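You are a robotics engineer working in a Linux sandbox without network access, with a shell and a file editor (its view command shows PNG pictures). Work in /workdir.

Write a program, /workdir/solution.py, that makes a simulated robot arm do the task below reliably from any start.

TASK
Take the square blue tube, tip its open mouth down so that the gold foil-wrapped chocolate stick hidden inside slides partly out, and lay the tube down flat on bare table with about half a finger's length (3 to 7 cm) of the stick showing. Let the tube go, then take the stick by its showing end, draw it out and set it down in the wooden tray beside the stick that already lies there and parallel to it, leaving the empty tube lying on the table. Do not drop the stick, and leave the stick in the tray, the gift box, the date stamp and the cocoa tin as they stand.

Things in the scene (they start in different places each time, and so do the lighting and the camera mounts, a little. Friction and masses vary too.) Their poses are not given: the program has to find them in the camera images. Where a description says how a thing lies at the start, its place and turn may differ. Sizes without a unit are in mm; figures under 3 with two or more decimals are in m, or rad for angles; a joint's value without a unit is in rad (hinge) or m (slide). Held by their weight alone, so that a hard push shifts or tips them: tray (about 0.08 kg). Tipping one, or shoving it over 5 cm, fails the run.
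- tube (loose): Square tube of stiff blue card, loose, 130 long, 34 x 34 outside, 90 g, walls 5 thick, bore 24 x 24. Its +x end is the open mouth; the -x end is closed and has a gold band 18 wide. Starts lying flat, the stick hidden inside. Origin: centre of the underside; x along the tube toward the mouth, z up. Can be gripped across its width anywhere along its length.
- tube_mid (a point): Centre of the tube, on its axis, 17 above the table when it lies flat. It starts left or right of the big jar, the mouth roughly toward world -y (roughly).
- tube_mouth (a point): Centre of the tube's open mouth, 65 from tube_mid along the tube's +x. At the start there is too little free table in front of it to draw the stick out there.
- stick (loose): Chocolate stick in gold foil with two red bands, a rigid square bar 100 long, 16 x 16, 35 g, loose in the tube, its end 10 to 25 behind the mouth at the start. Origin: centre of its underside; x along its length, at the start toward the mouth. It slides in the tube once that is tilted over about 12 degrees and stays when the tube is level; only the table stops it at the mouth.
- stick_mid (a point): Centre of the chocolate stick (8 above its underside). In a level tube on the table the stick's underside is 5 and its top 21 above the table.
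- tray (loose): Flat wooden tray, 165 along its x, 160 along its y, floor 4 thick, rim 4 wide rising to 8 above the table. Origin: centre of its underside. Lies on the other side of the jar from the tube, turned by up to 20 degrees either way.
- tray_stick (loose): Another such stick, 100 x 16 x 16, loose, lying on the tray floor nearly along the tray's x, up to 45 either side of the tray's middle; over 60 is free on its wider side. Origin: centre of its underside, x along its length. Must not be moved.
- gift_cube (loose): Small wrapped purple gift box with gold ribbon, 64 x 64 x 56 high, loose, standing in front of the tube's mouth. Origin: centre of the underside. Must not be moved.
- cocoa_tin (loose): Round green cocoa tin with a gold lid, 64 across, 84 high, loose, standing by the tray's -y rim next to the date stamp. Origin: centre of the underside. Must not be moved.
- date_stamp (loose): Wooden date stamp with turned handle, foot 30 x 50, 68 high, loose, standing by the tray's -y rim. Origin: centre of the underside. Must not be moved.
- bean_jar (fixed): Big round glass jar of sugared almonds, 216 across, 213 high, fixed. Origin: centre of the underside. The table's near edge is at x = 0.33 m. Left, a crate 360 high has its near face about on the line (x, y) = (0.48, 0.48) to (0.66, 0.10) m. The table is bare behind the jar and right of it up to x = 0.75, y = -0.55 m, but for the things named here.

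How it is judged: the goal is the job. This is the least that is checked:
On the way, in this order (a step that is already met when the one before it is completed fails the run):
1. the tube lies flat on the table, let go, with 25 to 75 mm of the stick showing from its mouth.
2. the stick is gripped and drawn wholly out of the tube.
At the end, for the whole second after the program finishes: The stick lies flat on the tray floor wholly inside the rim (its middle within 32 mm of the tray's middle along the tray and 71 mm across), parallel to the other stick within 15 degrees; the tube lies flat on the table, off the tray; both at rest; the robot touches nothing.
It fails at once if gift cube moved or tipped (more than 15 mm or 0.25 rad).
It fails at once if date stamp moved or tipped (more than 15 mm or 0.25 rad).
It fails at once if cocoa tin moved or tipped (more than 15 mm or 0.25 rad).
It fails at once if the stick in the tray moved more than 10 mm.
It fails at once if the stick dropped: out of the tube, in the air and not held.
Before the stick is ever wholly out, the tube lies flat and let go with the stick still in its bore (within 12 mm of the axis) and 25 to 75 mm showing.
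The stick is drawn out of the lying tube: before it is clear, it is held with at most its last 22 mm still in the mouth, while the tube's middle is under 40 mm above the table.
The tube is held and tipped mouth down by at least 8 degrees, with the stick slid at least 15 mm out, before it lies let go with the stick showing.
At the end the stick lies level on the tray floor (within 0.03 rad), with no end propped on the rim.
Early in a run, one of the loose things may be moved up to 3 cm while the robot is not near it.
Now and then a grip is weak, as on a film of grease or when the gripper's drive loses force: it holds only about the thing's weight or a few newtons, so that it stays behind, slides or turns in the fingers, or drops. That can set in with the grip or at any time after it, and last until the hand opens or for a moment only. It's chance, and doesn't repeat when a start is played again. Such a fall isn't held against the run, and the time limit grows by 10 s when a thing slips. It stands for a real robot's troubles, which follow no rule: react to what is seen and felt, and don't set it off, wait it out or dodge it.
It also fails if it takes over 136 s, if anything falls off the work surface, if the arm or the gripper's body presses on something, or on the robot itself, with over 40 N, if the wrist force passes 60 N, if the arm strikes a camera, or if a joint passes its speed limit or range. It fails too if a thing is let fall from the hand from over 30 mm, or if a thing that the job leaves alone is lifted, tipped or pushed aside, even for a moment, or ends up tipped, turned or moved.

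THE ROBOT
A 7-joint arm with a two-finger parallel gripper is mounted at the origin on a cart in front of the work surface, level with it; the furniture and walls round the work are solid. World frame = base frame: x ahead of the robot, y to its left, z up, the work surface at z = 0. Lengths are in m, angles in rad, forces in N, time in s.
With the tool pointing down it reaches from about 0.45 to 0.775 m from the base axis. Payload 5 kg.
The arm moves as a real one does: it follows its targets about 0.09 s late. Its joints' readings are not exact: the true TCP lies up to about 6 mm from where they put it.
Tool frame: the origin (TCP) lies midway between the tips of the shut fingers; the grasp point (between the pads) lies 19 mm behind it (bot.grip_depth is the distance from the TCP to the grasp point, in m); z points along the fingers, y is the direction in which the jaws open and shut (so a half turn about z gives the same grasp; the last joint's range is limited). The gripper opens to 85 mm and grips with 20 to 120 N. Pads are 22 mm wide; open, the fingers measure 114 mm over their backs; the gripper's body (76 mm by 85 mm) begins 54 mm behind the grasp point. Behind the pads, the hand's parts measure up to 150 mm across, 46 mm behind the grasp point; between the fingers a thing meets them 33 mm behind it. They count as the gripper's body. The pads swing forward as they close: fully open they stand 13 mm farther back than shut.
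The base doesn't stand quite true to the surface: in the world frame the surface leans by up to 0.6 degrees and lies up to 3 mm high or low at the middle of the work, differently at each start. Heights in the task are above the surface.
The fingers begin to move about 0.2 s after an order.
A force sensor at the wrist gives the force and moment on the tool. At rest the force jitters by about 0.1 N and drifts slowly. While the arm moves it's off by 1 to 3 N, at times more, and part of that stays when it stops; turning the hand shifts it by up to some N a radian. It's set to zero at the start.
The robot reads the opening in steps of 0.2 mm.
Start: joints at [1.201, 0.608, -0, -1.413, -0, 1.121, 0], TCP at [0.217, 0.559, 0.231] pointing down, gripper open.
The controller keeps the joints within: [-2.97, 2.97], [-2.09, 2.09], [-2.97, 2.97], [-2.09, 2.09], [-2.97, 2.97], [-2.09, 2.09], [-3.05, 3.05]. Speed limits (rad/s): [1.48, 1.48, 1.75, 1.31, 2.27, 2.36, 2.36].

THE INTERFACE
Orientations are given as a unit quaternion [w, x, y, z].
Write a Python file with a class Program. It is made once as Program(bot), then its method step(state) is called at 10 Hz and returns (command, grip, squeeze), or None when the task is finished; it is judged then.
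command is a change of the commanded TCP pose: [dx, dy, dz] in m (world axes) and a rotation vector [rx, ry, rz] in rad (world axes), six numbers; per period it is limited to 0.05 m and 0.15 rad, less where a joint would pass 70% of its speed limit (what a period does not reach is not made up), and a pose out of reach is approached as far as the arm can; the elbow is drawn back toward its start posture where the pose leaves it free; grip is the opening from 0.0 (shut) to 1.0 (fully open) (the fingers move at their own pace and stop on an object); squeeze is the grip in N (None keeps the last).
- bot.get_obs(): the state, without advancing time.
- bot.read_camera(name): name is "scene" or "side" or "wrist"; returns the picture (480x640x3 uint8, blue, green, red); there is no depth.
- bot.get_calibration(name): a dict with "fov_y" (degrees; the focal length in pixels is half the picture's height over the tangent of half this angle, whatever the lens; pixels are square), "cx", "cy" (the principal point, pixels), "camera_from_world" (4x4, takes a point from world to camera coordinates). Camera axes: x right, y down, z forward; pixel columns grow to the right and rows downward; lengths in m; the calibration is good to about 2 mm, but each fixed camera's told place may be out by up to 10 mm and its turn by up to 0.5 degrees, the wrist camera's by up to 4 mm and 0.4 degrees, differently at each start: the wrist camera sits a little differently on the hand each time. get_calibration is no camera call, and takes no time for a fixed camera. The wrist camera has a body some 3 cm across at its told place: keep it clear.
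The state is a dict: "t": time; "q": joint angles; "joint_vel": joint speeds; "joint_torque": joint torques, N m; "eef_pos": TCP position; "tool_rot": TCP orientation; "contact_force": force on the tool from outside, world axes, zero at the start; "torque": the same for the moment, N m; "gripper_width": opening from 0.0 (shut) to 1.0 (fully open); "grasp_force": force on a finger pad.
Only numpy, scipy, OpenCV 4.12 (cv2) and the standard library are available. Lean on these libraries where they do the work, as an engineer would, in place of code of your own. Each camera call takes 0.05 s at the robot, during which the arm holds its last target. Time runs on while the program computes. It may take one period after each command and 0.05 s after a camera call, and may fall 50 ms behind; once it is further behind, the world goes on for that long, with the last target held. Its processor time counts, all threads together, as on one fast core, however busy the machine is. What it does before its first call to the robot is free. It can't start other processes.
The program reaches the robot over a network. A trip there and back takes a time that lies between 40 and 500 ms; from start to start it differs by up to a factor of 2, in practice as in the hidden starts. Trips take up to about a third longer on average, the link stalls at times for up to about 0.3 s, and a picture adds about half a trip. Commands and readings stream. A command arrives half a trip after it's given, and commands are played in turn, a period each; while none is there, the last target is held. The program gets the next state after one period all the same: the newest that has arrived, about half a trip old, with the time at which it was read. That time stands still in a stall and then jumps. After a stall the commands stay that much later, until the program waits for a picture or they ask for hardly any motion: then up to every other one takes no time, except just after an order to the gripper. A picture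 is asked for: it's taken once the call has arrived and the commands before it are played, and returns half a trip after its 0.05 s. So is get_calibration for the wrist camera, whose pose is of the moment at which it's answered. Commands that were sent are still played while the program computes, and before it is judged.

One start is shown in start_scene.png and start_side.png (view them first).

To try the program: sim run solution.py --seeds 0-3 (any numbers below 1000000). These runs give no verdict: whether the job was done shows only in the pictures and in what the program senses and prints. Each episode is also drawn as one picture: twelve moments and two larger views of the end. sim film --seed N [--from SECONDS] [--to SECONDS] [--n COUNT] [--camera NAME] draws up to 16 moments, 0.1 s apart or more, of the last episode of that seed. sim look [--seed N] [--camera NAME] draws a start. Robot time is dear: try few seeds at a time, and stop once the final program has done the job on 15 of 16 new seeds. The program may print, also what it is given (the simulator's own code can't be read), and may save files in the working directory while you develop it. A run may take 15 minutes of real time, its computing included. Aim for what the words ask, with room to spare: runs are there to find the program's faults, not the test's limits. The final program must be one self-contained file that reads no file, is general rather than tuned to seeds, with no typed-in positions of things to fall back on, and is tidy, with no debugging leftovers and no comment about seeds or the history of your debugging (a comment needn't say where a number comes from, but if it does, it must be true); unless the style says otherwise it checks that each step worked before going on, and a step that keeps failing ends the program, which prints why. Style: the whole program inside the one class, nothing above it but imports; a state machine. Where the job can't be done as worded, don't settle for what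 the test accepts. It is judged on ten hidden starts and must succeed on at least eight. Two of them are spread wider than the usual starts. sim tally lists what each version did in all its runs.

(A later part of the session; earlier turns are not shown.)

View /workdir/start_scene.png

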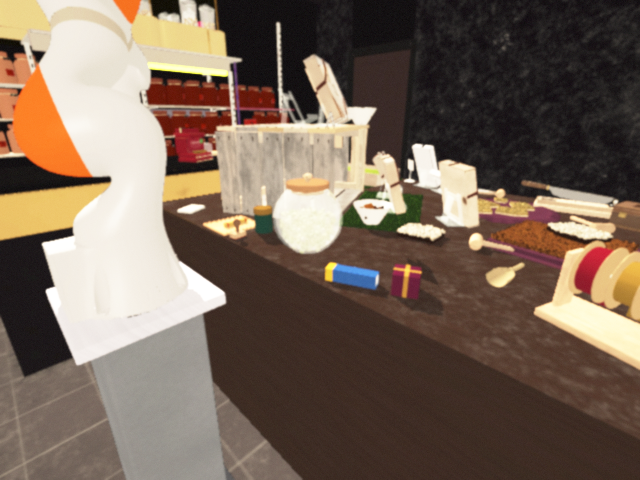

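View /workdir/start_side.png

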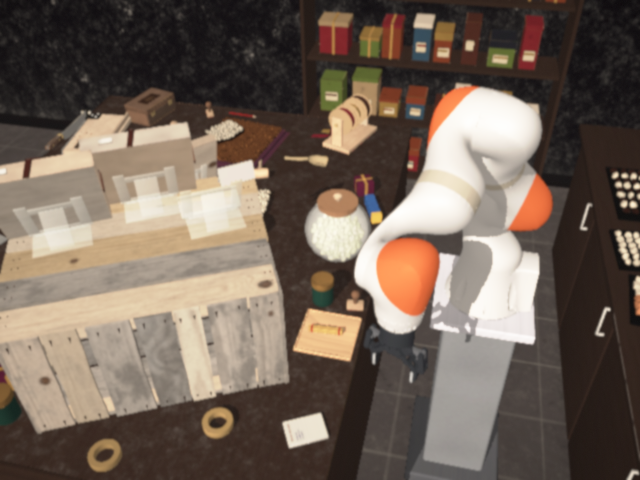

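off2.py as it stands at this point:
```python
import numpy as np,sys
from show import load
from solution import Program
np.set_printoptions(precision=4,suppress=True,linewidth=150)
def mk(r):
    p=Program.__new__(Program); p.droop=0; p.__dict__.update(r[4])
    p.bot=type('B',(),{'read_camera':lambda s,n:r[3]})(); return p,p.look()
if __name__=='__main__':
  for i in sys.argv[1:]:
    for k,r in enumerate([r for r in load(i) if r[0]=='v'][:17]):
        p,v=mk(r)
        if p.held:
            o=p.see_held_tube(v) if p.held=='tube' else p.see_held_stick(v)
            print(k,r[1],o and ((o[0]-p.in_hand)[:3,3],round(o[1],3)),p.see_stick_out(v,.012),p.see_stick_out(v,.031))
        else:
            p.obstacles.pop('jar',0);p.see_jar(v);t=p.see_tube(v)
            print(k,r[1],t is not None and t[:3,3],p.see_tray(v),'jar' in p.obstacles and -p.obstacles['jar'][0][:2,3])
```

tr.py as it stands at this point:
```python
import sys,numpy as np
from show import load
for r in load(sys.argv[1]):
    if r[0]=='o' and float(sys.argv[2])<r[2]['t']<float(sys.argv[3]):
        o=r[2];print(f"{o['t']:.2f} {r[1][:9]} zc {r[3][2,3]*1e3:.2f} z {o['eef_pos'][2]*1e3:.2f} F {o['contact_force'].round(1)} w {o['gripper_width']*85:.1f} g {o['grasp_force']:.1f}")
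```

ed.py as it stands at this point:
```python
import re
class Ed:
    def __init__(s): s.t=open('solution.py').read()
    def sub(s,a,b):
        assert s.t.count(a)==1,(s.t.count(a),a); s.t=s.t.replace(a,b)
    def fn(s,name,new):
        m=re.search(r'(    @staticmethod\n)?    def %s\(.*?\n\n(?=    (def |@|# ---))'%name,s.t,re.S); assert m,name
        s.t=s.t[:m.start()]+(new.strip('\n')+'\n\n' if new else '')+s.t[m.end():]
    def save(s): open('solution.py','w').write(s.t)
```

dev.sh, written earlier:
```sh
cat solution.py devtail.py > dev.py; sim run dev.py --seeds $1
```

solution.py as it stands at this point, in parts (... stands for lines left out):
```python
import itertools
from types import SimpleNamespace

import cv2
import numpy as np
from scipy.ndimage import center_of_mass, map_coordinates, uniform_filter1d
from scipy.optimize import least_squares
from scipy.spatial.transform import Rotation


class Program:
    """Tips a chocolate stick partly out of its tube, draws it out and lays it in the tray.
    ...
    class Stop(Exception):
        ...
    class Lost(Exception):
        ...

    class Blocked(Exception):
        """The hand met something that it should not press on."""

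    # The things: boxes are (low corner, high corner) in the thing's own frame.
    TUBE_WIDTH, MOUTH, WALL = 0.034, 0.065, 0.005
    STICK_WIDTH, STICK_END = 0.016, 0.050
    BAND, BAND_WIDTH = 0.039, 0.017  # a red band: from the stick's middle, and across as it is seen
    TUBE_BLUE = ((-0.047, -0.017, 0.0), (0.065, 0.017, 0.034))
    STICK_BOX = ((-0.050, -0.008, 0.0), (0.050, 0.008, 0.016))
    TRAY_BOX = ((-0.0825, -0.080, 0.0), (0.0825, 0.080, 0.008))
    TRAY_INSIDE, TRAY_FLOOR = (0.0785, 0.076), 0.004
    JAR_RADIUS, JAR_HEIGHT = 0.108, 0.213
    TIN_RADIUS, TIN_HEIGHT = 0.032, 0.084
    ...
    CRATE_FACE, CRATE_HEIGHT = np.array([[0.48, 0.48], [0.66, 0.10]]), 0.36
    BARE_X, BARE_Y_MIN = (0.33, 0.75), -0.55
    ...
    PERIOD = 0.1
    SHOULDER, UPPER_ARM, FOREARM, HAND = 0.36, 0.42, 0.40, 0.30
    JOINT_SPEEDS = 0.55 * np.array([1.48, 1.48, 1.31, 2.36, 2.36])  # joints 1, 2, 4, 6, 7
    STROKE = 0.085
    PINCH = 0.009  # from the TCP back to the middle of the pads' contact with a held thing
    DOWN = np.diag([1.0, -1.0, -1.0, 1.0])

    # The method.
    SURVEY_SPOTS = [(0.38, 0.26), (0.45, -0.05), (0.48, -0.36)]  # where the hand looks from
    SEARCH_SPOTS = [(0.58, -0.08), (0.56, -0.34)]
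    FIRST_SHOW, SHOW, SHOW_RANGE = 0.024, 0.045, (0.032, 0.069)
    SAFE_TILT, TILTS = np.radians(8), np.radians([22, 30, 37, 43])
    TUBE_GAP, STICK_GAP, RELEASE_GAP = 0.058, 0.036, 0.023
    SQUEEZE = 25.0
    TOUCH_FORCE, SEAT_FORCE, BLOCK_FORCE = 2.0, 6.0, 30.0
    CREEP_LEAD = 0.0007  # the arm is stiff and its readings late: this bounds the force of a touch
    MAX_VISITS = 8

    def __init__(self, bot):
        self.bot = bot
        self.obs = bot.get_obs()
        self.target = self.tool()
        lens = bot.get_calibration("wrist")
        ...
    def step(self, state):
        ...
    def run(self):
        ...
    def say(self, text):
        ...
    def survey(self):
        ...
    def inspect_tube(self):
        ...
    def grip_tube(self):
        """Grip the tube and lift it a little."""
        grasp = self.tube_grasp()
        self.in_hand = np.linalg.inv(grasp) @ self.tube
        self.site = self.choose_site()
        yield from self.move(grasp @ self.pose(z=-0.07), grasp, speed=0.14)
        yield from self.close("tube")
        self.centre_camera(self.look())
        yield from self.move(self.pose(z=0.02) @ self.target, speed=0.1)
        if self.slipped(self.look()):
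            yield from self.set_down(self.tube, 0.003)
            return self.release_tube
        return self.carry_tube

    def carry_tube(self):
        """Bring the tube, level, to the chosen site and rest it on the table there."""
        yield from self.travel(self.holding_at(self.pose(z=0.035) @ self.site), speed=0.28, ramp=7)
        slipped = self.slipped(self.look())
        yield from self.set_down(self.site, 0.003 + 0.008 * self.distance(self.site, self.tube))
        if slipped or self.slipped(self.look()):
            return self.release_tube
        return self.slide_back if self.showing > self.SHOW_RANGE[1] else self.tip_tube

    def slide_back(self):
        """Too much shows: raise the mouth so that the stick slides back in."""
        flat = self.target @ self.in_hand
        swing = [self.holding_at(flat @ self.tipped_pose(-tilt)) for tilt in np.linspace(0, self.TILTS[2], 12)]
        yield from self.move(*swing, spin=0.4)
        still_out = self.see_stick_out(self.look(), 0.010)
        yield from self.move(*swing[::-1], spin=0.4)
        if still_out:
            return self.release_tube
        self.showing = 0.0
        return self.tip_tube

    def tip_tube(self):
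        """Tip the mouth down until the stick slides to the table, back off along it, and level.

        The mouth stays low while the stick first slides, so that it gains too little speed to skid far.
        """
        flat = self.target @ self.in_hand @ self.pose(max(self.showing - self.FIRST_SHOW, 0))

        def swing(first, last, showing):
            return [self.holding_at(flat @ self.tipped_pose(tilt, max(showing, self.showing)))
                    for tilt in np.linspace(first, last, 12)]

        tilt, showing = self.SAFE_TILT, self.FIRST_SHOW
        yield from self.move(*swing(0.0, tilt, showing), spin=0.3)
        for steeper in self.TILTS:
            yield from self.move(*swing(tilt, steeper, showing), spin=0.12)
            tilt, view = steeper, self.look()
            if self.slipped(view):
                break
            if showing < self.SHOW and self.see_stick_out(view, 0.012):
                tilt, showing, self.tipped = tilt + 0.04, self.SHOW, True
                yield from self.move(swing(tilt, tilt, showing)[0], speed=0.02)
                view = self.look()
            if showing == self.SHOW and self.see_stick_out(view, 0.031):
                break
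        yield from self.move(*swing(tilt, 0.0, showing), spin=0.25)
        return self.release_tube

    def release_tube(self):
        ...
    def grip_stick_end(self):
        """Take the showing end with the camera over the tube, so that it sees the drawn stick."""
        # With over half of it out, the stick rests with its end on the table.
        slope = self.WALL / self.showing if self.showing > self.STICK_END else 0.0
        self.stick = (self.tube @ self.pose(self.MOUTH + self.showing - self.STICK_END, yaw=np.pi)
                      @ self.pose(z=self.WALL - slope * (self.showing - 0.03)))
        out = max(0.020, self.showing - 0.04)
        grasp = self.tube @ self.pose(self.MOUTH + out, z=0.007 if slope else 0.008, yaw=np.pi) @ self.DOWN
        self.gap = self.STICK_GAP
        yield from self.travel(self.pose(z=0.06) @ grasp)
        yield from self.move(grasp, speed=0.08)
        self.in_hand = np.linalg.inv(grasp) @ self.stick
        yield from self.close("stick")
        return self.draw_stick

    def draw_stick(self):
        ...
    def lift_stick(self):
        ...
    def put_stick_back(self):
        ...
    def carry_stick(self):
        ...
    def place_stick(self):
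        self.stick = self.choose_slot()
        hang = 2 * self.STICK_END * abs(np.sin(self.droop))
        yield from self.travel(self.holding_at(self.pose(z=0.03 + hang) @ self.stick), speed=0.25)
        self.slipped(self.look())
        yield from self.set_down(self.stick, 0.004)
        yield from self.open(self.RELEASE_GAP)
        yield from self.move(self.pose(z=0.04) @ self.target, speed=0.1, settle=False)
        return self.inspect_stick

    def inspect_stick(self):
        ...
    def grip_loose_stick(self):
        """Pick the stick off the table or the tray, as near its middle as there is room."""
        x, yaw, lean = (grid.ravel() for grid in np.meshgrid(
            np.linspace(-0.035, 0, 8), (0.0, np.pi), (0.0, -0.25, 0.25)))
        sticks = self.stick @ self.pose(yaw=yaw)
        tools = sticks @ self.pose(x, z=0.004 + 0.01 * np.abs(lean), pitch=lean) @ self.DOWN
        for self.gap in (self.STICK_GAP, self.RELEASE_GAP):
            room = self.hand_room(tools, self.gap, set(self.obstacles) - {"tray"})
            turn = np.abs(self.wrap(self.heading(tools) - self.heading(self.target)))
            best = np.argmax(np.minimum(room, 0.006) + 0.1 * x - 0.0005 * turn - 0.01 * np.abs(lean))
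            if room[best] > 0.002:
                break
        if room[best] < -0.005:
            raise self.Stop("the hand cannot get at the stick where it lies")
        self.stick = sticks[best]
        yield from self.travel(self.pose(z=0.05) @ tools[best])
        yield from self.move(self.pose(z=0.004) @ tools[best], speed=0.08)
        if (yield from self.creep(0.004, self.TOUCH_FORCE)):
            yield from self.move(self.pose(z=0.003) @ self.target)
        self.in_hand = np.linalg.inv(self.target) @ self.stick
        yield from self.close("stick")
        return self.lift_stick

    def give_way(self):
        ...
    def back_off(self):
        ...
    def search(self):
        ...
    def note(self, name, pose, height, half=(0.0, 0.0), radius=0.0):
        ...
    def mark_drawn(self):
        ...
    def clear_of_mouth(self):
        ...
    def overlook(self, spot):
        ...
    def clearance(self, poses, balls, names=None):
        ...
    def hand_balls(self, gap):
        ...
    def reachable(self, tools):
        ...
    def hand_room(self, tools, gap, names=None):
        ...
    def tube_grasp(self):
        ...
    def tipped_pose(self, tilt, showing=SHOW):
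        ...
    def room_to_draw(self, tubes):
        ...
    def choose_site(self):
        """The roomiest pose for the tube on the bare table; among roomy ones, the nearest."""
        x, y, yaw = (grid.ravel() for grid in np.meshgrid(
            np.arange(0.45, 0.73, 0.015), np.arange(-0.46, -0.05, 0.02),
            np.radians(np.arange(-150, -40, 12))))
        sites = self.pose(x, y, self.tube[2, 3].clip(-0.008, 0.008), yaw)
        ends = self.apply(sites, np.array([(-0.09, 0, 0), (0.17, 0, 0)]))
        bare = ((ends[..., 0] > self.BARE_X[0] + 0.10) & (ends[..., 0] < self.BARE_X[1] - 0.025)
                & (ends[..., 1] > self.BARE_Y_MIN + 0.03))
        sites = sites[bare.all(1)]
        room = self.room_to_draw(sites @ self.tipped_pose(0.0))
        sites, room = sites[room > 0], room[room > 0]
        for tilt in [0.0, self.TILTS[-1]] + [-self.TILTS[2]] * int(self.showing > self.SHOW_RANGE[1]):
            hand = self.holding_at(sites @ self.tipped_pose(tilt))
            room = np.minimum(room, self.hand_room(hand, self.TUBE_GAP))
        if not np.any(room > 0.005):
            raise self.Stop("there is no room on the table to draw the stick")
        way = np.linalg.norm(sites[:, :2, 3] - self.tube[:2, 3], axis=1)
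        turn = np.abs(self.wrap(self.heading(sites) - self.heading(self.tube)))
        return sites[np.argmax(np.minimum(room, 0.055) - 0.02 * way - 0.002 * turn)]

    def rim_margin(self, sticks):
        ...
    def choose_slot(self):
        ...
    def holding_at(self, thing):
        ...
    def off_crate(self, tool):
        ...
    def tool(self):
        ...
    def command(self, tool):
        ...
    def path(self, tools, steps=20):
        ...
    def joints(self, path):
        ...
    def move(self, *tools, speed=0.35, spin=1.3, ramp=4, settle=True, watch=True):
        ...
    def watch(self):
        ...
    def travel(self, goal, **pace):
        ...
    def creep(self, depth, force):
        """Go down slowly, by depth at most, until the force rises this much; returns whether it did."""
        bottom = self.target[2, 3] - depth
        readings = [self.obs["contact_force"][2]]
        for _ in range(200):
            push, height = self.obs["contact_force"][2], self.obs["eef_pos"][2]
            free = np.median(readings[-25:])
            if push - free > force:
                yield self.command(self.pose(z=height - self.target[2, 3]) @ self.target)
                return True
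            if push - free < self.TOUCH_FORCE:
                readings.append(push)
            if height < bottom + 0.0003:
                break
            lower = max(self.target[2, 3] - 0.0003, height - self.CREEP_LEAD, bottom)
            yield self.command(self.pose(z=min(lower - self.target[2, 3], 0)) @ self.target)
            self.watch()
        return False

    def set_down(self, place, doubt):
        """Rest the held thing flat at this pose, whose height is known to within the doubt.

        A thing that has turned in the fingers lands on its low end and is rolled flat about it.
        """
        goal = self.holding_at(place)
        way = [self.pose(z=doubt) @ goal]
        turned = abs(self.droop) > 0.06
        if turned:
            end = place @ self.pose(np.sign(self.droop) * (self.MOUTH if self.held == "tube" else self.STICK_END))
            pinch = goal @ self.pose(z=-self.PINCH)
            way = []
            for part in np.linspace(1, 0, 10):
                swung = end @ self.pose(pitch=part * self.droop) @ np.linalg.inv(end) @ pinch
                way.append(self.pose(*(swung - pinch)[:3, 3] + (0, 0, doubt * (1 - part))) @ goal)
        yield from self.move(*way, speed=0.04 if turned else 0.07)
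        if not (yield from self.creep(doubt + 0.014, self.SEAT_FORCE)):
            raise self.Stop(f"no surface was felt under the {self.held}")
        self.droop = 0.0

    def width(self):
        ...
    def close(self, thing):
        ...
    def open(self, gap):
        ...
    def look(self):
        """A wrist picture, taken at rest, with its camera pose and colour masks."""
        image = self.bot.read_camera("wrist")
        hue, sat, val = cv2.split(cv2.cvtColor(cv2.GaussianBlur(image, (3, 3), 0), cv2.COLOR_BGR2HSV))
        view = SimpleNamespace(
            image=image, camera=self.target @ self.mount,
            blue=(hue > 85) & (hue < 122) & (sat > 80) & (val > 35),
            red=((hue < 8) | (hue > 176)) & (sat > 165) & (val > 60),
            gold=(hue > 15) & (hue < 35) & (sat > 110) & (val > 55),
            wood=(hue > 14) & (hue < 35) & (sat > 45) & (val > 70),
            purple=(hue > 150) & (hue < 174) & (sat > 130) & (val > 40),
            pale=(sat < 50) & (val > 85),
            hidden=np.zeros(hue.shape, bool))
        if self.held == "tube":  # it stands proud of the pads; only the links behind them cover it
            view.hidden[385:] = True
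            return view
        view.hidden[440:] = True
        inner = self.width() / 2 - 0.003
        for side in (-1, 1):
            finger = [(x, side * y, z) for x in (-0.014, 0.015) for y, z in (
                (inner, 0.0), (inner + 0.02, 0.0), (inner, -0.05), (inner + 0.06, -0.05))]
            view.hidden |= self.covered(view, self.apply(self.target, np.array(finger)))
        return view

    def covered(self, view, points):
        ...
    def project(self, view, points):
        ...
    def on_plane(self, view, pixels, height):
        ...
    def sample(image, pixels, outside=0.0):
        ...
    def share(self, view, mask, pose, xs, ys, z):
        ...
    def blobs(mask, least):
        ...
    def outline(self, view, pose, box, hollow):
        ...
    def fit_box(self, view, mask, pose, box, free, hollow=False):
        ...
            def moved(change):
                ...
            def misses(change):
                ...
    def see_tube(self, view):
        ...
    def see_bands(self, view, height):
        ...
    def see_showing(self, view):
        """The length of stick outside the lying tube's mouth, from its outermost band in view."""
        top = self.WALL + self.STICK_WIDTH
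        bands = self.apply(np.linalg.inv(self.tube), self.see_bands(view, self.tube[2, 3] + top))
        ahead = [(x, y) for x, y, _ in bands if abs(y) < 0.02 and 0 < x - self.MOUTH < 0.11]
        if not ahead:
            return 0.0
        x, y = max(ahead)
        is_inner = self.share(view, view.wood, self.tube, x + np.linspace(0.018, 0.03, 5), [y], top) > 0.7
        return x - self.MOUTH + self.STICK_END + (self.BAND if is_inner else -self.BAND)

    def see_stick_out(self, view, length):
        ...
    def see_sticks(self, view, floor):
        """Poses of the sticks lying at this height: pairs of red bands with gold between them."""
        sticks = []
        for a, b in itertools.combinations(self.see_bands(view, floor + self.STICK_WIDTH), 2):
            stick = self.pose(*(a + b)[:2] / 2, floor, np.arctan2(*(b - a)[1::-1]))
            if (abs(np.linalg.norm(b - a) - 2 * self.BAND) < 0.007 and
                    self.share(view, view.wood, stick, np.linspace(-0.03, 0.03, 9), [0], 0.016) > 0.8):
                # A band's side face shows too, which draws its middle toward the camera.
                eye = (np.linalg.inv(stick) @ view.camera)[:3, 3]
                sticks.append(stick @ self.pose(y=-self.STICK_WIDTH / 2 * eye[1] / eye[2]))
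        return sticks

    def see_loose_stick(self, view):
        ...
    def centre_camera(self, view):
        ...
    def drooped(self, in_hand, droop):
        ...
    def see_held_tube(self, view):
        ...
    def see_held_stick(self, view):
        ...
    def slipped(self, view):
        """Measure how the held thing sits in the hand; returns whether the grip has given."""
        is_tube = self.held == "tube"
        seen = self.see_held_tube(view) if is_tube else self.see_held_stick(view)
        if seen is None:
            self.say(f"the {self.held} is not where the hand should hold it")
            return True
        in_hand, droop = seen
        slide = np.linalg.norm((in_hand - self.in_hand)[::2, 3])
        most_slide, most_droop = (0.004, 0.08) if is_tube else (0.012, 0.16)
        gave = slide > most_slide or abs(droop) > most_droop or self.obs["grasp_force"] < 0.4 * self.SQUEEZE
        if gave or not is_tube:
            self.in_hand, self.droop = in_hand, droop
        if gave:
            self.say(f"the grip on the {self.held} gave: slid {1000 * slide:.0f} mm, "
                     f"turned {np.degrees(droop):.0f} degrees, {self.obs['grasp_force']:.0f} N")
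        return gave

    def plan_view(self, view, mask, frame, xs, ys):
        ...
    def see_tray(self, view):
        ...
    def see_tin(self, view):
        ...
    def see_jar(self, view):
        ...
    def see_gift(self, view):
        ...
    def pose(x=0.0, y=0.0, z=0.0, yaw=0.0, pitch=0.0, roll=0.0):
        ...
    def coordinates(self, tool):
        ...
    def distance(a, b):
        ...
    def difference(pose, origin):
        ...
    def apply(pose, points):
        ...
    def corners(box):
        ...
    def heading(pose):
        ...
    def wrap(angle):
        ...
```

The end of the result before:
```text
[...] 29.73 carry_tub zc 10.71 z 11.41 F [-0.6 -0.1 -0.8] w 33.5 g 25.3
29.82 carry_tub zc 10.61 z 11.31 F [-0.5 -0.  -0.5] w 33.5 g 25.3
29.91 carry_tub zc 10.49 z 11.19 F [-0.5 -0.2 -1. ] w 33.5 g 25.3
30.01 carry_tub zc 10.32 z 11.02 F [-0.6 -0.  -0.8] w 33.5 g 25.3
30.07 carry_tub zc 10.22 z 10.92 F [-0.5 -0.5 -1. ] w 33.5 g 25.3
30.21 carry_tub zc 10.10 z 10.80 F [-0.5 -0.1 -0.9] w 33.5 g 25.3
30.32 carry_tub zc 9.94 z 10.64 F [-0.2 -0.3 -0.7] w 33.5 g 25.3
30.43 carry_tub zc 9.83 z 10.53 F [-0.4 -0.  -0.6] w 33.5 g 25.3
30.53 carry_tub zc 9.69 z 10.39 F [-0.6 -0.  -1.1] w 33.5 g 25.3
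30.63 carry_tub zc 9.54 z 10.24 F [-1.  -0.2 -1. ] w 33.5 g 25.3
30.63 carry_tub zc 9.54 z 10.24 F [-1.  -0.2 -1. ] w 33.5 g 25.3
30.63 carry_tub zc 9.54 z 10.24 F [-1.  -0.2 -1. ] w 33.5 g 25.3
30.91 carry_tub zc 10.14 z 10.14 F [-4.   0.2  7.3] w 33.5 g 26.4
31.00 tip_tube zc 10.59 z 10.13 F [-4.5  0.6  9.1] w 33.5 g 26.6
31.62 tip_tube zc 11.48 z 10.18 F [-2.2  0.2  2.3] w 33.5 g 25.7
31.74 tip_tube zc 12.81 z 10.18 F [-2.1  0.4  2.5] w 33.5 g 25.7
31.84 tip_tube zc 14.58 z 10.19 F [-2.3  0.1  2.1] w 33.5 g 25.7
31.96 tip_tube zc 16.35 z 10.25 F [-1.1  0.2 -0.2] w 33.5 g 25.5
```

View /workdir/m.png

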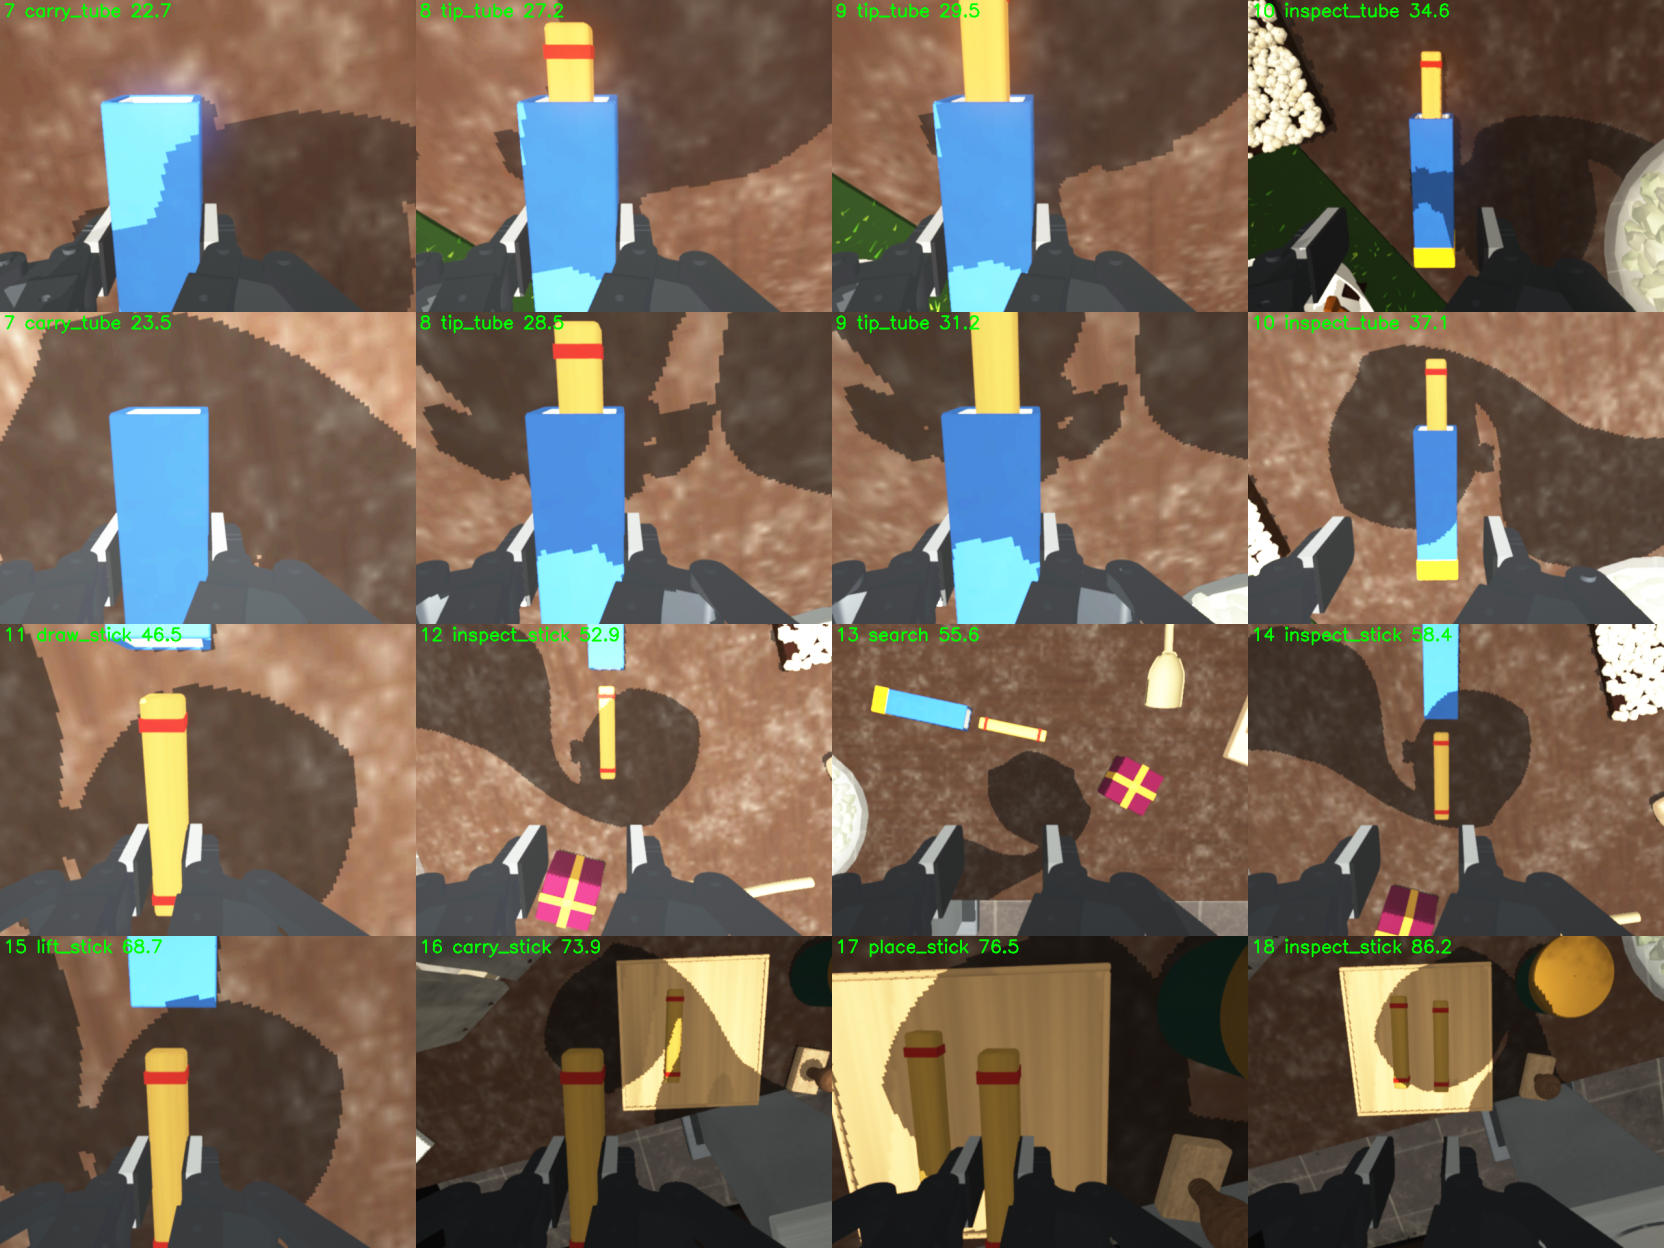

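```bash
cd /workdir; python3 - <<'E'
from off2 import *
import cv2
V=[r for r in load('445810') if r[0]=='v']
im=V[12][3];print(im[100:120,293].tolist());print(cv2.cvtColor(im,cv2.COLOR_BGR2HSV)[100:120,293].tolist())
for k in (7,8,9,10,11):
    a=V[k][3][:300,400:].astype(int); print((a[...,2]-2*a[...,1]+a[...,0]).max(),(a[...,2]-a[...,1]).max())
print(V[18][3][98:112,233].tolist())
for i in ('445810','456314','460060'):
    pk={}
    for r in load(i):
        if r[0]=='o':
            f=np.linalg.norm(r[2]['contact_force'])
            if f>pk.get(r[1],(4,))[0]: pk[r[1]]=(round(f),round(r[2]['t'],1))
    print(pk)
E
```

```text
[[247, 255, 255], [247, 255, 255], [247, 255, 255], [247, 255, 255], [247, 255, 255], [246, 255, 255], [238, 255, 255], [200, 255, 255], [144, 235, 255], [121, 162, 255], [118, 149, 255], [118, 149, 255], [118, 150, 255], [126, 179, 255], [172, 254, 255], [232, 255, 255], [245, 255, 255], [247, 255, 255], [247, 255, 255], [243, 255, 255]]
[[30, 8, 255], [30, 8, 255], [30, 8, 255], [30, 8, 255], [30, 8, 255], [30, 9, 255], [30, 17, 255], [30, 55, 255], [25, 111, 255], [9, 134, 255], [7, 137, 255], [7, 137, 255], [7, 137, 255], [12, 129, 255], [30, 83, 255], [30, 23, 255], [30, 10, 255], [30, 8, 255], [30, 8, 255], [30, 12, 255]]
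29 59
29 52
28 50
27 50
26 53
[[39, 99, 130], [40, 99, 131], [39, 99, 131], [40, 99, 131], [37, 92, 128], [30, 65, 121], [20, 36, 115], [17, 23, 113], [16, 21, 112], [17, 21, 112], [17, 21, 113], [18, 23, 113], [22, 40, 117], [32, 77, 124]]
{'survey': (8, 6.8), 'inspect_tube': (4, 9.6), 'carry_tube': (13, 23.4), 'tip_tube': (13, 23.5), 'release_tube': (5, 35.1), 'put_stick_back': (9, 50.4), 'inspect_stick': (6, 52.1), 'carry_stick': (7, 72.1), 'place_stick': (31, 83.3)}
{'survey': (6, 1.7), 'carry_tube': (8, 30.9), 'tip_tube': (10, 31.0), 'release_tube': (6, 44.3), 'place_stick': (24, 68.7)}
{'survey': (5, 5.5), 'carry_tube': (8, 22.6), 'tip_tube': (10, 22.7), 'put_stick_back': (17, 119.0), 'grip_loose_stick': (12, 98.6)}
```

```bash
cd /workdir; python3 tr.py 445810 81.6 84.2; python3 tr.py 456314 67.5 69.5; python3 tr.py 460060 97.8 99
```

```text
81.62 place_sti zc 9.62 z 10.32 F [-0.4 -0.3 -0.8] w 15.1 g 25.5
81.74 place_sti zc 9.56 z 10.26 F [-0.4 -0.5 -0.7] w 15.1 g 25.5
81.83 place_sti zc 9.51 z 10.21 F [-0.4 -0.2 -1.1] w 15.1 g 25.5
81.91 place_sti zc 9.45 z 10.15 F [-0.7 -0.1 -0.9] w 15.1 g 25.5
82.01 place_sti zc 9.33 z 10.03 F [-0.3 -0.2 -0.6] w 15.1 g 25.5
82.12 place_sti zc 9.08 z 9.78 F [-0.6 -0.6 -0.6] w 15.1 g 25.5
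82.22 place_sti zc 8.96 z 9.66 F [-0.1 -0.7 -0.6] w 15.1 g 25.5
82.32 place_sti zc 8.90 z 9.60 F [-0.2 -0.4 -0.6] w 15.1 g 25.5
82.44 place_sti zc 8.84 z 9.54 F [-0.3 -0.4 -0.7] w 15.1 g 25.5
82.54 place_sti zc 8.78 z 9.48 F [-0.7 -0.6 -0.4] w 15.1 g 25.6
82.64 place_sti zc 8.73 z 9.43 F [-0.8 -0.6  0.2] w 15.1 g 25.6
82.74 place_sti zc 8.61 z 9.31 F [-1.7 -0.8  4.3] w 15.1 g 26.1
82.83 place_sti zc 9.23 z 9.23 F [-3.4 -1.8 13.2] w 15.1 g 27.2
82.92 place_sti zc 9.23 z 9.19 F [-4.5 -2.5 18.5] w 15.1 g 27.8
83.03 place_sti zc 9.23 z 9.15 F [-5.5 -3.1 23.3] w 15.1 g 28.4
83.12 place_sti zc 9.23 z 9.09 F [-5.6 -3.1 22.9] w 15.1 g 28.4
83.17 place_sti zc 9.23 z 9.08 F [-5.4 -3.3 23. ] w 15.1 g 28.5
83.34 place_sti zc 9.23 z 9.04 F [-6.8 -3.8 30. ] w 15.1 g 29.3
83.44 place_sti zc 9.23 z 9.19 F [-3.2 -2.4  8.4] w 15.1 g 26.7
83.52 place_sti zc 9.23 z 9.25 F [-1.5 -1.4  2.1] w 15.1 g 25.9
83.62 place_sti zc 9.23 z 9.25 F [-1.6 -1.4  1.9] w 15.1 g 25.9
83.71 place_sti zc 11.23 z 9.24 F [ 0.2 -0.3 -0.4] w 22.9 g 0.0
83.84 place_sti zc 15.23 z 9.23 F [-0.1 -0.5 -0.6] w 23.1 g 0.0
83.89 place_sti zc 21.23 z 9.24 F [ 0.  -0.6 -0.7] w 23.1 g 0.0
83.89 place_sti zc 29.23 z 9.24 F [ 0.  -0.6 -0.7] w 23.1 g 0.0
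84.12 place_sti zc 37.23 z 9.24 F [-0.1 -0.1 -0.6] w 23.1 g 0.0
67.61 place_sti zc 6.74 z 7.44 F [-0.5 -0.3 -0.3] w 15.1 g 28.0
67.71 place_sti zc 6.63 z 7.33 F [-0.3 -0.3 -0.5] w 15.1 g 28.0
67.81 place_sti zc 6.48 z 7.18 F [-0.3 -0.  -0.5] w 15.1 g 28.0
67.88 place_sti zc 6.37 z 7.07 F [-0.4  0.  -0.1] w 15.1 g 28.0
68.03 place_sti zc 6.25 z 6.95 F [-0.2 -0.2 -0.3] w 15.1 g 28.0
68.12 place_sti zc 6.15 z 6.85 F [-0.4 -0.   2.1] w 15.1 g 28.3
68.22 place_sti zc 6.09 z 6.79 F [-1.   0.4  5. ] w 15.1 g 28.7
68.31 place_sti zc 6.75 z 6.75 F [-1.9  0.5  8.4] w 15.1 g 29.1
68.42 place_sti zc 6.75 z 6.71 F [-3.1  1.5 13.7] w 15.1 g 29.8
68.53 place_sti zc 6.75 z 6.68 F [-4.1  2.3 18.2] w 15.1 g 30.4
68.60 place_sti zc 6.75 z 6.66 F [-5.   2.4 21. ] w 15.1 g 30.7
68.67 place_sti zc 6.75 z 6.64 F [-5.6  3.  23. ] w 15.1 g 31.0
68.83 place_sti zc 6.75 z 6.72 F [-3.4  2.2 12.3] w 15.1 g 29.7
68.93 place_sti zc 6.75 z 6.82 F [-1.4  0.4  3.3] w 15.1 g 28.5
68.94 place_sti zc 6.75 z 6.82 F [-0.9  0.2  3.3] w 15.1 g 28.5
69.04 place_sti zc 6.75 z 6.81 F [ 0.1 -0.2 -0.2] w 16.5 g 0.0
69.19 place_sti zc 8.75 z 6.76 F [-0.1 -0.2 -0. ] w 23.1 g 0.0
69.31 place_sti zc 12.75 z 6.76 F [-0.1 -0.1 -0.1] w 23.1 g 0.0
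69.40 place_sti zc 18.75 z 6.76 F [-0.1 -0.2  0. ] w 23.1 g 0.0
69.49 place_sti zc 26.75 z 6.75 F [-0.3 -0.1  0. ] w 23.1 g 0.0
97.92 grip_loos zc 5.14 z 5.28 F [ 0.4 -0.   0.3] w 35.9 g 0.0
98.02 grip_loos zc 5.14 z 5.15 F [0.1 0.2 0.3] w 35.9 g 0.0
98.10 grip_loos zc 5.14 z 5.13 F [0.3 0.  0.4] w 35.9 g 0.0
98.16 grip_loos zc 5.14 z 5.14 F [0.2 0.  0.4] w 35.9 g 0.0
98.33 grip_loos zc 5.14 z 5.14 F [0.1 0.1 0.3] w 35.9 g 0.0
98.41 grip_loos zc 5.14 z 5.14 F [0.3 0.  0.5] w 35.9 g 0.0
98.49 grip_loos zc 5.14 z 5.14 F [-0.  -0.3  0.5] w 27.7 g 0.0
98.58 grip_loos zc 5.14 z 5.15 F [-2.   0.7 11.8] w 15.5 g 14.9
98.67 lift_stic zc 7.22 z 5.24 F [0.1 0.1 2.3] w 15.3 g 25.5
98.80 lift_stic zc 11.39 z 5.24 F [0.1 0.1 2.4] w 15.3 g 25.5
98.92 lift_stic zc 17.64 z 5.24 F [-0.   0.2  2.3] w 15.3 g 25.5
```

```bash
cd /workdir; cat > e4.py <<'E'
from ed import Ed
e=Ed()
e.sub("BAND, BAND_WIDTH = 0.039, 0.017 ","BAND, BAND_WIDTH = 0.040, 0.0176 ")
e.sub("    CREEP_LEAD = 0.0007  # the arm is stiff and its readings late: this bounds the force of a touch\n","    CREEP_LEAD = 0.0021  # how far the target may run ahead of the readings, per m^2 of reach\n")
e.sub('''returns whether it did."""
        bottom = self.target[2, 3] - depth
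''','''returns whether it did.

        The readings come late, so the force is bounded by keeping the target just ahead of them,
        and least ahead near the base, where the arm is stiffest.
        """
        bottom = self.target[2, 3] - depth
        lead = self.CREEP_LEAD * np.sum(self.target[:2, 3]**2)
''')
e.sub("height - self.CREEP_LEAD, bottom","height - lead, bottom")
e.sub("for _ in range(200):","for _ in range(400):")
e.sub('''        hue, sat, val = cv2.split(cv2.cvtColor(cv2.GaussianBlur(image, (3, 3), 0), cv2.COLOR_BGR2HSV))
''','''        smooth = cv2.GaussianBlur(image, (3, 3), 0)
        hue, sat, val = cv2.split(cv2.cvtColor(smooth, cv2.COLOR_BGR2HSV))
        ruddy = smooth @ np.float32([1, -2, 1]) > 48  # holds for red in a highlight too
''')
e.sub("red=((hue < 8) | (hue > 176)) & (sat > 165) & (val > 60),","red=((hue < 10) | (hue > 176)) & (ruddy | ((hue < 7) & (sat > 175) & (val > 50))),")
e.sub("            purple=","            glare=smooth[..., 1] > 245,\n            purple=")
e.sub("self.share(view, view.wood, self.tube, x + np.linspace(0.018, 0.03, 5), [y], top)","self.share(view, view.wood | view.glare, self.tube,\n                              x + np.linspace(0.018, 0.03, 5), [y], top)")
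e.sub('''            if (abs(np.linalg.norm(b - a) - 2 * self.BAND) < 0.007 and
                    self.share(view, view.wood, stick, np.linspace(-0.03, 0.03, 9), [0], 0.016) > 0.8):''','''            foil = self.share(view, view.wood | view.glare, stick, np.linspace(-0.03, 0.03, 9), [0], 0.016)
            if abs(np.linalg.norm(b - a) - 2 * self.BAND) < 0.007 and foil > 0.8:''')
# one mask for wood and foil, glare included
e.sub("            glare=smooth[..., 1] > 245,\n","")
e.sub("wood=(hue > 14) & (hue < 35) & (sat > 45) & (val > 70),","yellow=((hue > 14) & (hue < 35) & (sat > 45) & (val > 60)) | glare,  # wood or foil")
e.sub("        view = SimpleNamespace(","        glare = smooth[..., 1:].min(-1) > 248\n        view = SimpleNamespace(")
e.t=e.t.replace("view.wood | view.glare","view.yellow").replace("view.wood","view.yellow")
e.fn('see_stick_out','''
    def see_stick_out(self, view):
        """How far the stick reaches out of the held tube's mouth, as far as the picture goes."""
        lengths = np.arange(0.005, 0.05, 0.001)
        foil, tube = view.yellow | view.red | view.orange, self.target @ self.in_hand
        there = [self.share(view, foil, tube, [self.MOUTH + length], (-0.002, 0.002), 0.021) > 0.4
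                 for length in lengths]
        return lengths[np.cumprod(there) > 0].max(initial=0.0)
'''.replace("view.yellow | view.red | view.orange","binary_closing(view.yellow | view.red, iterations=2)"))
e.sub("import center_of_mass","import binary_closing, center_of_mass")
e.sub("self.see_stick_out(self.look(), 0.010)","self.see_stick_out(self.look()) > 0.02")
e.sub('''        tilt, showing = self.SAFE_TILT, self.FIRST_SHOW
''','''        tilt, showing, sliding = self.SAFE_TILT, self.FIRST_SHOW, False
''')
e.sub('''            if showing < self.SHOW and self.see_stick_out(view, 0.012):
                tilt, showing, self.tipped = tilt + 0.04, self.SHOW, True
                yield from self.move(swing(tilt, tilt, showing)[0], speed=0.02)
                view = self.look()
            if showing == self.SHOW and self.see_stick_out(view, 0.031):
                break
''','''            out = self.see_stick_out(view)
            if not sliding and out > 0.012:
                sliding = self.tipped = True
                tilt, showing = tilt + 0.04, self.SHOW - max(out - self.FIRST_SHOW, 0)
                yield from self.move(swing(tilt, tilt, showing)[0], speed=0.02)
                out = self.see_stick_out(self.look())
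            if sliding and out > 0.028:
                break
''')
e.sub("0.024, 0.045, (0.032, 0.069)","0.024, 0.044, (0.032, 0.069)")
e.sub('''        most_slide, most_droop = (0.004, 0.08) if is_tube else (0.012, 0.16)
        gave = slide > most_slide or abs(droop) > most_droop or self.obs["grasp_force"] < 0.4 * self.SQUEEZE
''','''        most_slide, most_turn = (0.005, 0.08) if is_tube else (0.012, 0.009 / (self.BAND + abs(in_hand[0, 3])))
        turn = abs(droop - self.droop)
        gave = slide > most_slide or turn > most_turn or self.obs["grasp_force"] < 0.4 * self.SQUEEZE
''')
e.sub("np.degrees(droop):.0f","np.degrees(turn):.0f")
e.sub('''        yield from self.close("stick")
        return self.draw_stick''','''        yield from self.close("stick")
        self.droop = -slope
        return self.draw_stick''')
e.sub("turned = abs(self.droop) > 0.06","turned = abs(self.droop) > 0.08")
e.sub('''        self.centre_camera(self.look())
''','''        self.centre_camera(self.look())
        self.tube = self.target @ self.in_hand
        self.site[2, 3] = self.tube[2, 3]
''')
e.sub("self.tube[2, 3].clip(-0.008, 0.008)","0.0")
e.sub("0.003 + 0.008 * self.distance","0.003 + 0.009 * self.distance")
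e.sub("self.set_down(self.stick, 0.004)","self.set_down(self.stick, 0.0035)")
e.save()
E
python3 e4.py; sh dev.sh 3-8 > log.txt; grep -v '^ *[0-9.]* > \(surv\|rel\|insp\|lift\|draw\)' log.txt
```

```text
seed 3: ran (72.54 s, 0.22 s of it while the program computed)
  peaks (forces smoothed over 0.04 s; joint_speed as a share of its limit): {'wrist_N': 26.61, 'joint_speed': 0.55}
  printed:
    id 445810
    [ 10.9 s] the tube lies with 0 mm of the stick showing
      10.9 > grip_tube [ 0.507 -0.451  0.146 -1.463  0.     0.   ]
         {'tray': [0.431, 0.214], 'tin': [0.454, 0.07], 'jar': [0.481, -0.095], 'gift': [0.525, -0.554]} site [ 0.615  -0.28    0.     -1.7802] [0.0481]
           held [0.0, -0.0, 0.1, -0.001] 25.0
      16.9 > carry_tube [ 0.506 -0.429  0.031 -1.461  0.     0.   ]
           held [0.1, 0.0, 0.0, -0.001] 24.9
           creep 2.9 of 4.6 in 2.5s
           held [0.0, 0.0, 0.0, 0.002] 26.0
      24.9 > tip_tube [ 0.613 -0.288  0.01  -1.78   0.007  0.   ]
           held [0.2, -0.0, 0.3, -0.001] 25.0
    [ 38.5 s] the tube lies with 45 mm of the stick showing
      38.5 > grip_stick_end [ 0.61  -0.303  0.151 -1.749  0.     0.   ]
           held [1.0, -0.0, 0.0, 0.12] 28.6
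           held [0.4, -0.0, 0.0, 0.198] 28.6
      50.0 > carry_stick [ 0.585 -0.424  0.045  1.364  0.     0.   ]
           held [0.2, -0.0, 0.0, -0.056] 28.6
    [ 55.3 s] the grip on the stick gave: slid 0 mm, turned 15 degrees, 29 N
           slot [ 0.    -0.046] other [0.0014 0.021 ] rim 0.0274 tray [0.4321 0.2131 0.0005] {'tin': 55, 'stamp': 13, 'tray_stick': 12, 'crate': 114}
      55.3 > place_stick [ 0.427  0.306  0.235 -0.288  0.     0.   ]
           held [-0.2, 0.0, 0.0, -0.028] 28.6
           creep 3.9 of 3.5 in 6.7s
    [ 70.2 s] done: the sticks lie 46 mm apart, 0.4 degrees from parallel, the new one 25 mm inside the rim
      70.2 > END [ 0.401  0.196  0.239 -0.293  0.     0.   ]
seed 4: ran (65.88 s, 0.31 s of it while the program computed)
  peaks (forces smoothed over 0.04 s; joint_speed as a share of its limit): {'wrist_N': 27.16, 'joint_speed': 0.61}
  printed:
    id 456250
    [ 11.6 s] the tube lies with 0 mm of the stick showing
      11.6 > grip_tube [ 0.454  0.275  0.149 -1.868  0.     0.   ]
         {'gift': [0.412, 0.174], 'jar': [0.485, -0.095], 'tray': [0.488, -0.409], 'tin': [0.512, -0.558]} site [ 0.705  -0.18    0.     -1.7802] [0.0505]
           held [-0.0, -0.1, 0.2, -0.0] 24.9
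      16.9 > carry_tube [ 0.462  0.298  0.033 -1.868  0.     0.   ]
           held [-0.0, 0.0, 0.0, 0.003] 25.0
           creep 7.2 of 7.9 in 4.3s
           held [-0.1, 0.1, -0.1, 0.004] 26.5
      28.9 > tip_tube [ 0.703 -0.19   0.01  -1.78   0.007  0.   ]
           held [0.0, 0.0, -0.0, 0.008] 25.0
    [ 41.8 s] the tube lies with 45 mm of the stick showing
      41.8 > grip_stick_end [ 0.701 -0.197  0.15  -1.749  0.     0.   ]
           held [2.8, -0.0, 0.0, -0.077] 27.8
           held [-0.3, 0.0, 0.0, -0.038] 27.8
      52.4 > carry_stick [ 0.675 -0.318  0.045  1.359  0.     0.   ]
           held [-0.4, 0.0, 0.0, 0.024] 27.8
           slot [-0.008 -0.05 ] other [0.0058 0.043 ] rim 0.0252 tray [ 0.4873 -0.4104  0.0021] {'tin': 59, 'stamp': 26, 'tray_stick': 16, 'crate': 408}
      55.3 > place_stick [ 0.493 -0.289  0.238 -0.132  0.     0.   ]
           held [-0.1, 0.0, 0.0, 0.045] 27.8
           creep 0.4 of 3.5 in 0.8s
    [ 63.8 s] done: the sticks lie 50 mm apart, 0.6 degrees from parallel, the new one 27 mm inside the rim
      63.8 > END [ 0.463 -0.415  0.241 -0.132  0.     0.   ]
seed 5: ran (63.18 s, 0.16 s of it while the program computed)
  peaks (forces smoothed over 0.04 s; joint_speed as a share of its limit): {'wrist_N': 28.15, 'joint_speed': 0.56}
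  printed:
    id 451306
    [ 10.2 s] the tube lies with 0 mm of the stick showing
      10.2 > grip_tube [ 0.471 -0.423  0.142 -1.871  0.     0.   ]
         {'tray': [0.456, 0.246], 'tin': [0.456, 0.102], 'jar': [0.485, -0.099], 'gift': [0.446, -0.52]} site [ 0.615  -0.3     0.     -1.7802] [0.0503]
           held [-0.2, 0.0, -0.4, 0.014] 25.5
      15.1 > carry_tube [ 0.475 -0.403  0.03  -1.876  0.     0.   ]
           held [-0.3, 0.0, -0.6, 0.02] 25.5
           creep 3.2 of 4.5 in 2.2s
           held [-0.3, 0.1, -0.6, 0.018] 26.8
      22.0 > tip_tube [ 0.613 -0.309  0.007 -1.78   0.007  0.   ]
           held [-0.2, 0.0, -0.8, 0.023] 25.5
    [ 34.1 s] the tube lies with 46 mm of the stick showing
      34.1 > grip_stick_end [ 0.61  -0.322  0.146 -1.749  0.     0.   ]
           held [7.0, -0.0, 0.0, 0.088] 31.0
           held [0.0, -0.0, 0.0, 0.088] 31.0
      44.8 > carry_stick [ 0.584 -0.442  0.042  1.357  0.     0.   ]
           held [0.1, -0.0, 0.0, 0.123] 31.0
           slot [-0.008 -0.05 ] other [0.0098 0.0357] rim 0.0277 tray [0.456  0.2449 0.0019] {'tin': 56, 'stamp': 23, 'tray_stick': 16, 'crate': 74}
      49.8 > place_stick [ 0.42   0.325  0.236 -0.351  0.     0.   ]
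           held [-0.1, 0.0, 0.0, 0.122] 31.0
           creep 2.4 of 3.5 in 3.7s
    [ 61.1 s] done: the sticks lie 52 mm apart, 0.2 degrees from parallel, the new one 27 mm inside the rim
      61.1 > END [ 0.429  0.24   0.241 -0.353  0.     0.   ]
seed 6: ran (68.68 s, 0.28 s of it while the program computed)
  peaks (forces smoothed over 0.04 s; joint_speed as a share of its limit): {'wrist_N': 26.51, 'joint_speed': 0.61}
  printed:
    id 448377
    [ 11.0 s] the tube lies with 0 mm of the stick showing
      11.0 > grip_tube [ 0.418  0.277  0.156 -1.512  0.     0.   ]
         {'gift': [0.435, 0.177], 'tray': [0.484, -0.289], 'tin': [0.508, -0.435], 'jar': [0.481, -0.095]} site [ 0.705  -0.16    0.     -1.7802] [0.0649]
           held [-0.2, 0.0, -0.3, 0.011] 25.0
      16.4 > carry_tube [ 0.418  0.302  0.04  -1.511  0.     0.   ]
           held [-0.1, 0.0, -0.2, 0.006] 25.0
           creep 9.4 of 8.0 in 5.1s
           held [-0.1, 0.0, -0.3, 0.004] 26.7
      29.0 > tip_tube [ 0.703 -0.169  0.015 -1.78   0.007  0.   ]
           held [-0.1, 0.0, -0.1, 0.008] 25.1
    [ 41.1 s] the tube lies with 45 mm of the stick showing
      41.1 > grip_stick_end [ 0.701 -0.18   0.154 -1.749  0.     0.   ]
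           held [0.8, 0.0, 0.0, -0.041] 28.6
           held [-0.3, -0.0, 0.0, 0.014] 28.6
      51.8 > carry_stick [ 0.674 -0.301  0.05   1.359  0.     0.   ]
           held [-0.2, -0.0, 0.0, 0.054] 28.6
           slot [-0.004 -0.048] other [0.0095 0.0286] rim 0.0266 tray [ 0.4838 -0.2894  0.0065] {'tin': 52, 'stamp': 20, 'tray_stick': 14, 'crate': 317}
      55.5 > place_stick [ 0.495 -0.178  0.254 -0.221  0.     0.   ]
           held [-0.0, -0.0, 0.0, 0.055] 28.6
           creep 3.0 of 3.5 in 3.1s
    [ 66.5 s] done: the sticks lie 48 mm apart, 0.0 degrees from parallel, the new one 27 mm inside the rim
      66.5 > END [ 0.458 -0.303  0.245 -0.211  0.     0.   ]
seed 7: ran (55.09 s, 0.45 s of it while the program computed)
  peaks (forces smoothed over 0.04 s; joint_speed as a share of its limit): {'wrist_N': 52.55, 'joint_speed': 0.54}
  printed:
    id 459308
    [  9.2 s] the tube lies with 0 mm of the stick showing
      9.2 > grip_tube [ 0.571 -0.366  0.146 -1.621  0.     0.   ]
         {'tray': [0.456, 0.255], 'tin': [0.527, 0.131], 'jar': [0.481, -0.095], 'gift': [0.568, -0.475]} site [ 0.69   -0.2     0.     -1.7802] [0.0629]
           held [0.1, 0.0, 0.2, -0.007] 25.4
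      14.3 > carry_tube [ 0.574 -0.344  0.036 -1.623  0.     0.   ]
           held [0.1, 0.0, 0.3, -0.007] 25.4
           creep 2.6 of 4.6 in 1.6s
           held [0.1, 0.0, 0.2, -0.007] 27.1
      20.4 > tip_tube [ 0.688 -0.208  0.014 -1.78   0.007  0.   ]
           held [0.3, -0.0, 0.4, -0.008] 25.4
    [ 32.0 s] the tube lies with 45 mm of the stick showing
      32.0 > grip_stick_end [ 0.686 -0.22   0.152 -1.749  0.     0.   ]
           held [5.1, -0.0, 0.0, 0.013] 27.1
           held [0.0, -0.0, 0.0, 0.015] 27.0
      41.8 > carry_stick [ 0.659 -0.341  0.049  1.366  0.     0.   ]
           held [0.3, -0.0, 0.0, 0.149] 27.0
    [ 46.3 s] the grip on the stick gave: slid 0 mm, turned 8 degrees, 27 N
           slot [0.    0.046] other [-0.0012  0.    ] rim 0.0171 tray [0.4577 0.2527 0.0069] {'tin': 96, 'stamp': 71, 'tray_stick': 12, 'crate': 53}
      46.3 > place_stick [0.411 0.323 0.239 0.313 0.    0.   ]
           held [-0.0, 0.0, 0.0, 0.151] 27.0
    [ 50.4 s] place_stick: the hand met something
      50.4 > back_off [0.413 0.286 0.017 0.325 0.    0.   ]
    [ 53.2 s] done: the sticks lie 46 mm apart, 0.2 degrees from parallel, the new one 18 mm inside the rim
      53.2 > END [0.418 0.288 0.246 0.325 0.    0.   ]
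seed 8: ran (91.76 s, 0.78 s of it while the program computed)
  peaks (forces smoothed over 0.04 s; joint_speed as a share of its limit): {'wrist_N': 26.93, 'joint_speed': 0.6}
  printed:
    id 464765
    [ 11.7 s] the tube lies with 0 mm of the stick showing
      11.7 > grip_tube [ 0.412  0.214  0.147 -1.268  0.     0.   ]
         {'gift': [0.447, 0.124], 'jar': [0.481, -0.095], 'tray': [0.507, -0.371], 'tin': [0.536, -0.514]} site [ 0.705  -0.14    0.     -1.7802] [0.0405]
           held [-0.2, -0.1, 0.2, 0.009] 25.0
      17.2 > carry_tube [ 0.408  0.239  0.033 -1.267  0.     0.   ]
           held [0.0, -0.1, 0.6, -0.012] 25.0
           creep 13.4 of 7.4 in 8.9s
           held [3.0, -0.1, -7.0, 0.012] 28.8
    [ 34.1 s] the grip on the tube gave: slid 8 mm, turned 1 degrees, 29 N
    [ 37.2 s] the tube lies with 0 mm of the stick showing
      37.2 > grip_tube [ 0.697 -0.176  0.148 -1.78   0.     0.   ]
         {'gift': [0.447, 0.124], 'jar': [0.481, -0.095], 'tray': [0.507, -0.371], 'tin': [0.536, -0.514]} site [ 0.705  -0.14    0.     -1.7802] [0.0405]
           held [-0.2, -0.0, -0.3, 0.012] 25.4
      42.8 > carry_tube [ 0.702 -0.149  0.033 -1.784  0.     0.   ]
           held [-0.2, -0.0, -0.3, 0.012] 25.4
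           creep 3.0 of 3.0 in 2.3s
           held [-0.2, -0.0, -0.2, 0.012] 27.1
      48.8 > tip_tube [ 0.703 -0.149  0.01  -1.78   0.007  0.   ]
           held [-0.1, 0.0, -0.4, 0.016] 25.4
    [ 62.0 s] the tube lies with 45 mm of the stick showing
      62.0 > grip_stick_end [ 0.701 -0.159  0.15  -1.749  0.     0.   ]
           held [-0.2, 0.0, 0.0, -0.039] 30.8
           held [-0.5, 0.0, 0.0, 0.041] 30.8
      73.0 > carry_stick [ 0.673 -0.28   0.045  1.357  0.     0.   ]
           held [-0.1, 0.0, 0.0, 0.111] 30.8
           slot [ 0.004 -0.048] other [-0.0063  0.0277] rim 0.0235 tray [ 0.5058 -0.3734  0.0032] {'tin': 52, 'stamp': 17, 'tray_stick': 14, 'crate': 380}
      76.5 > place_stick [ 0.495 -0.264  0.244 -0.153  0.     0.   ]
           held [-0.0, 0.0, 0.0, 0.118] 30.8
           creep 3.8 of 3.5 in 4.2s
    [ 89.4 s] done: the sticks lie 50 mm apart, 0.0 degrees from parallel, the new one 21 mm inside the rim
      89.4 > END [ 0.474 -0.39   0.242 -0.149  0.     0.   ]
seed 3 drawn, picture: /workdir/pics/film_17_3.png
seed 4 drawn, picture: /workdir/pics/film_17_4.png
seed 5 drawn, picture: /workdir/pics/film_17_5.png
seed 6 drawn, picture: /workdir/pics/film_17_6.png
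seed 7 drawn, picture: /workdir/pics/film_17_7.png
seed 8 drawn, picture: /workdir/pics/film_17_8.png
6 run
```

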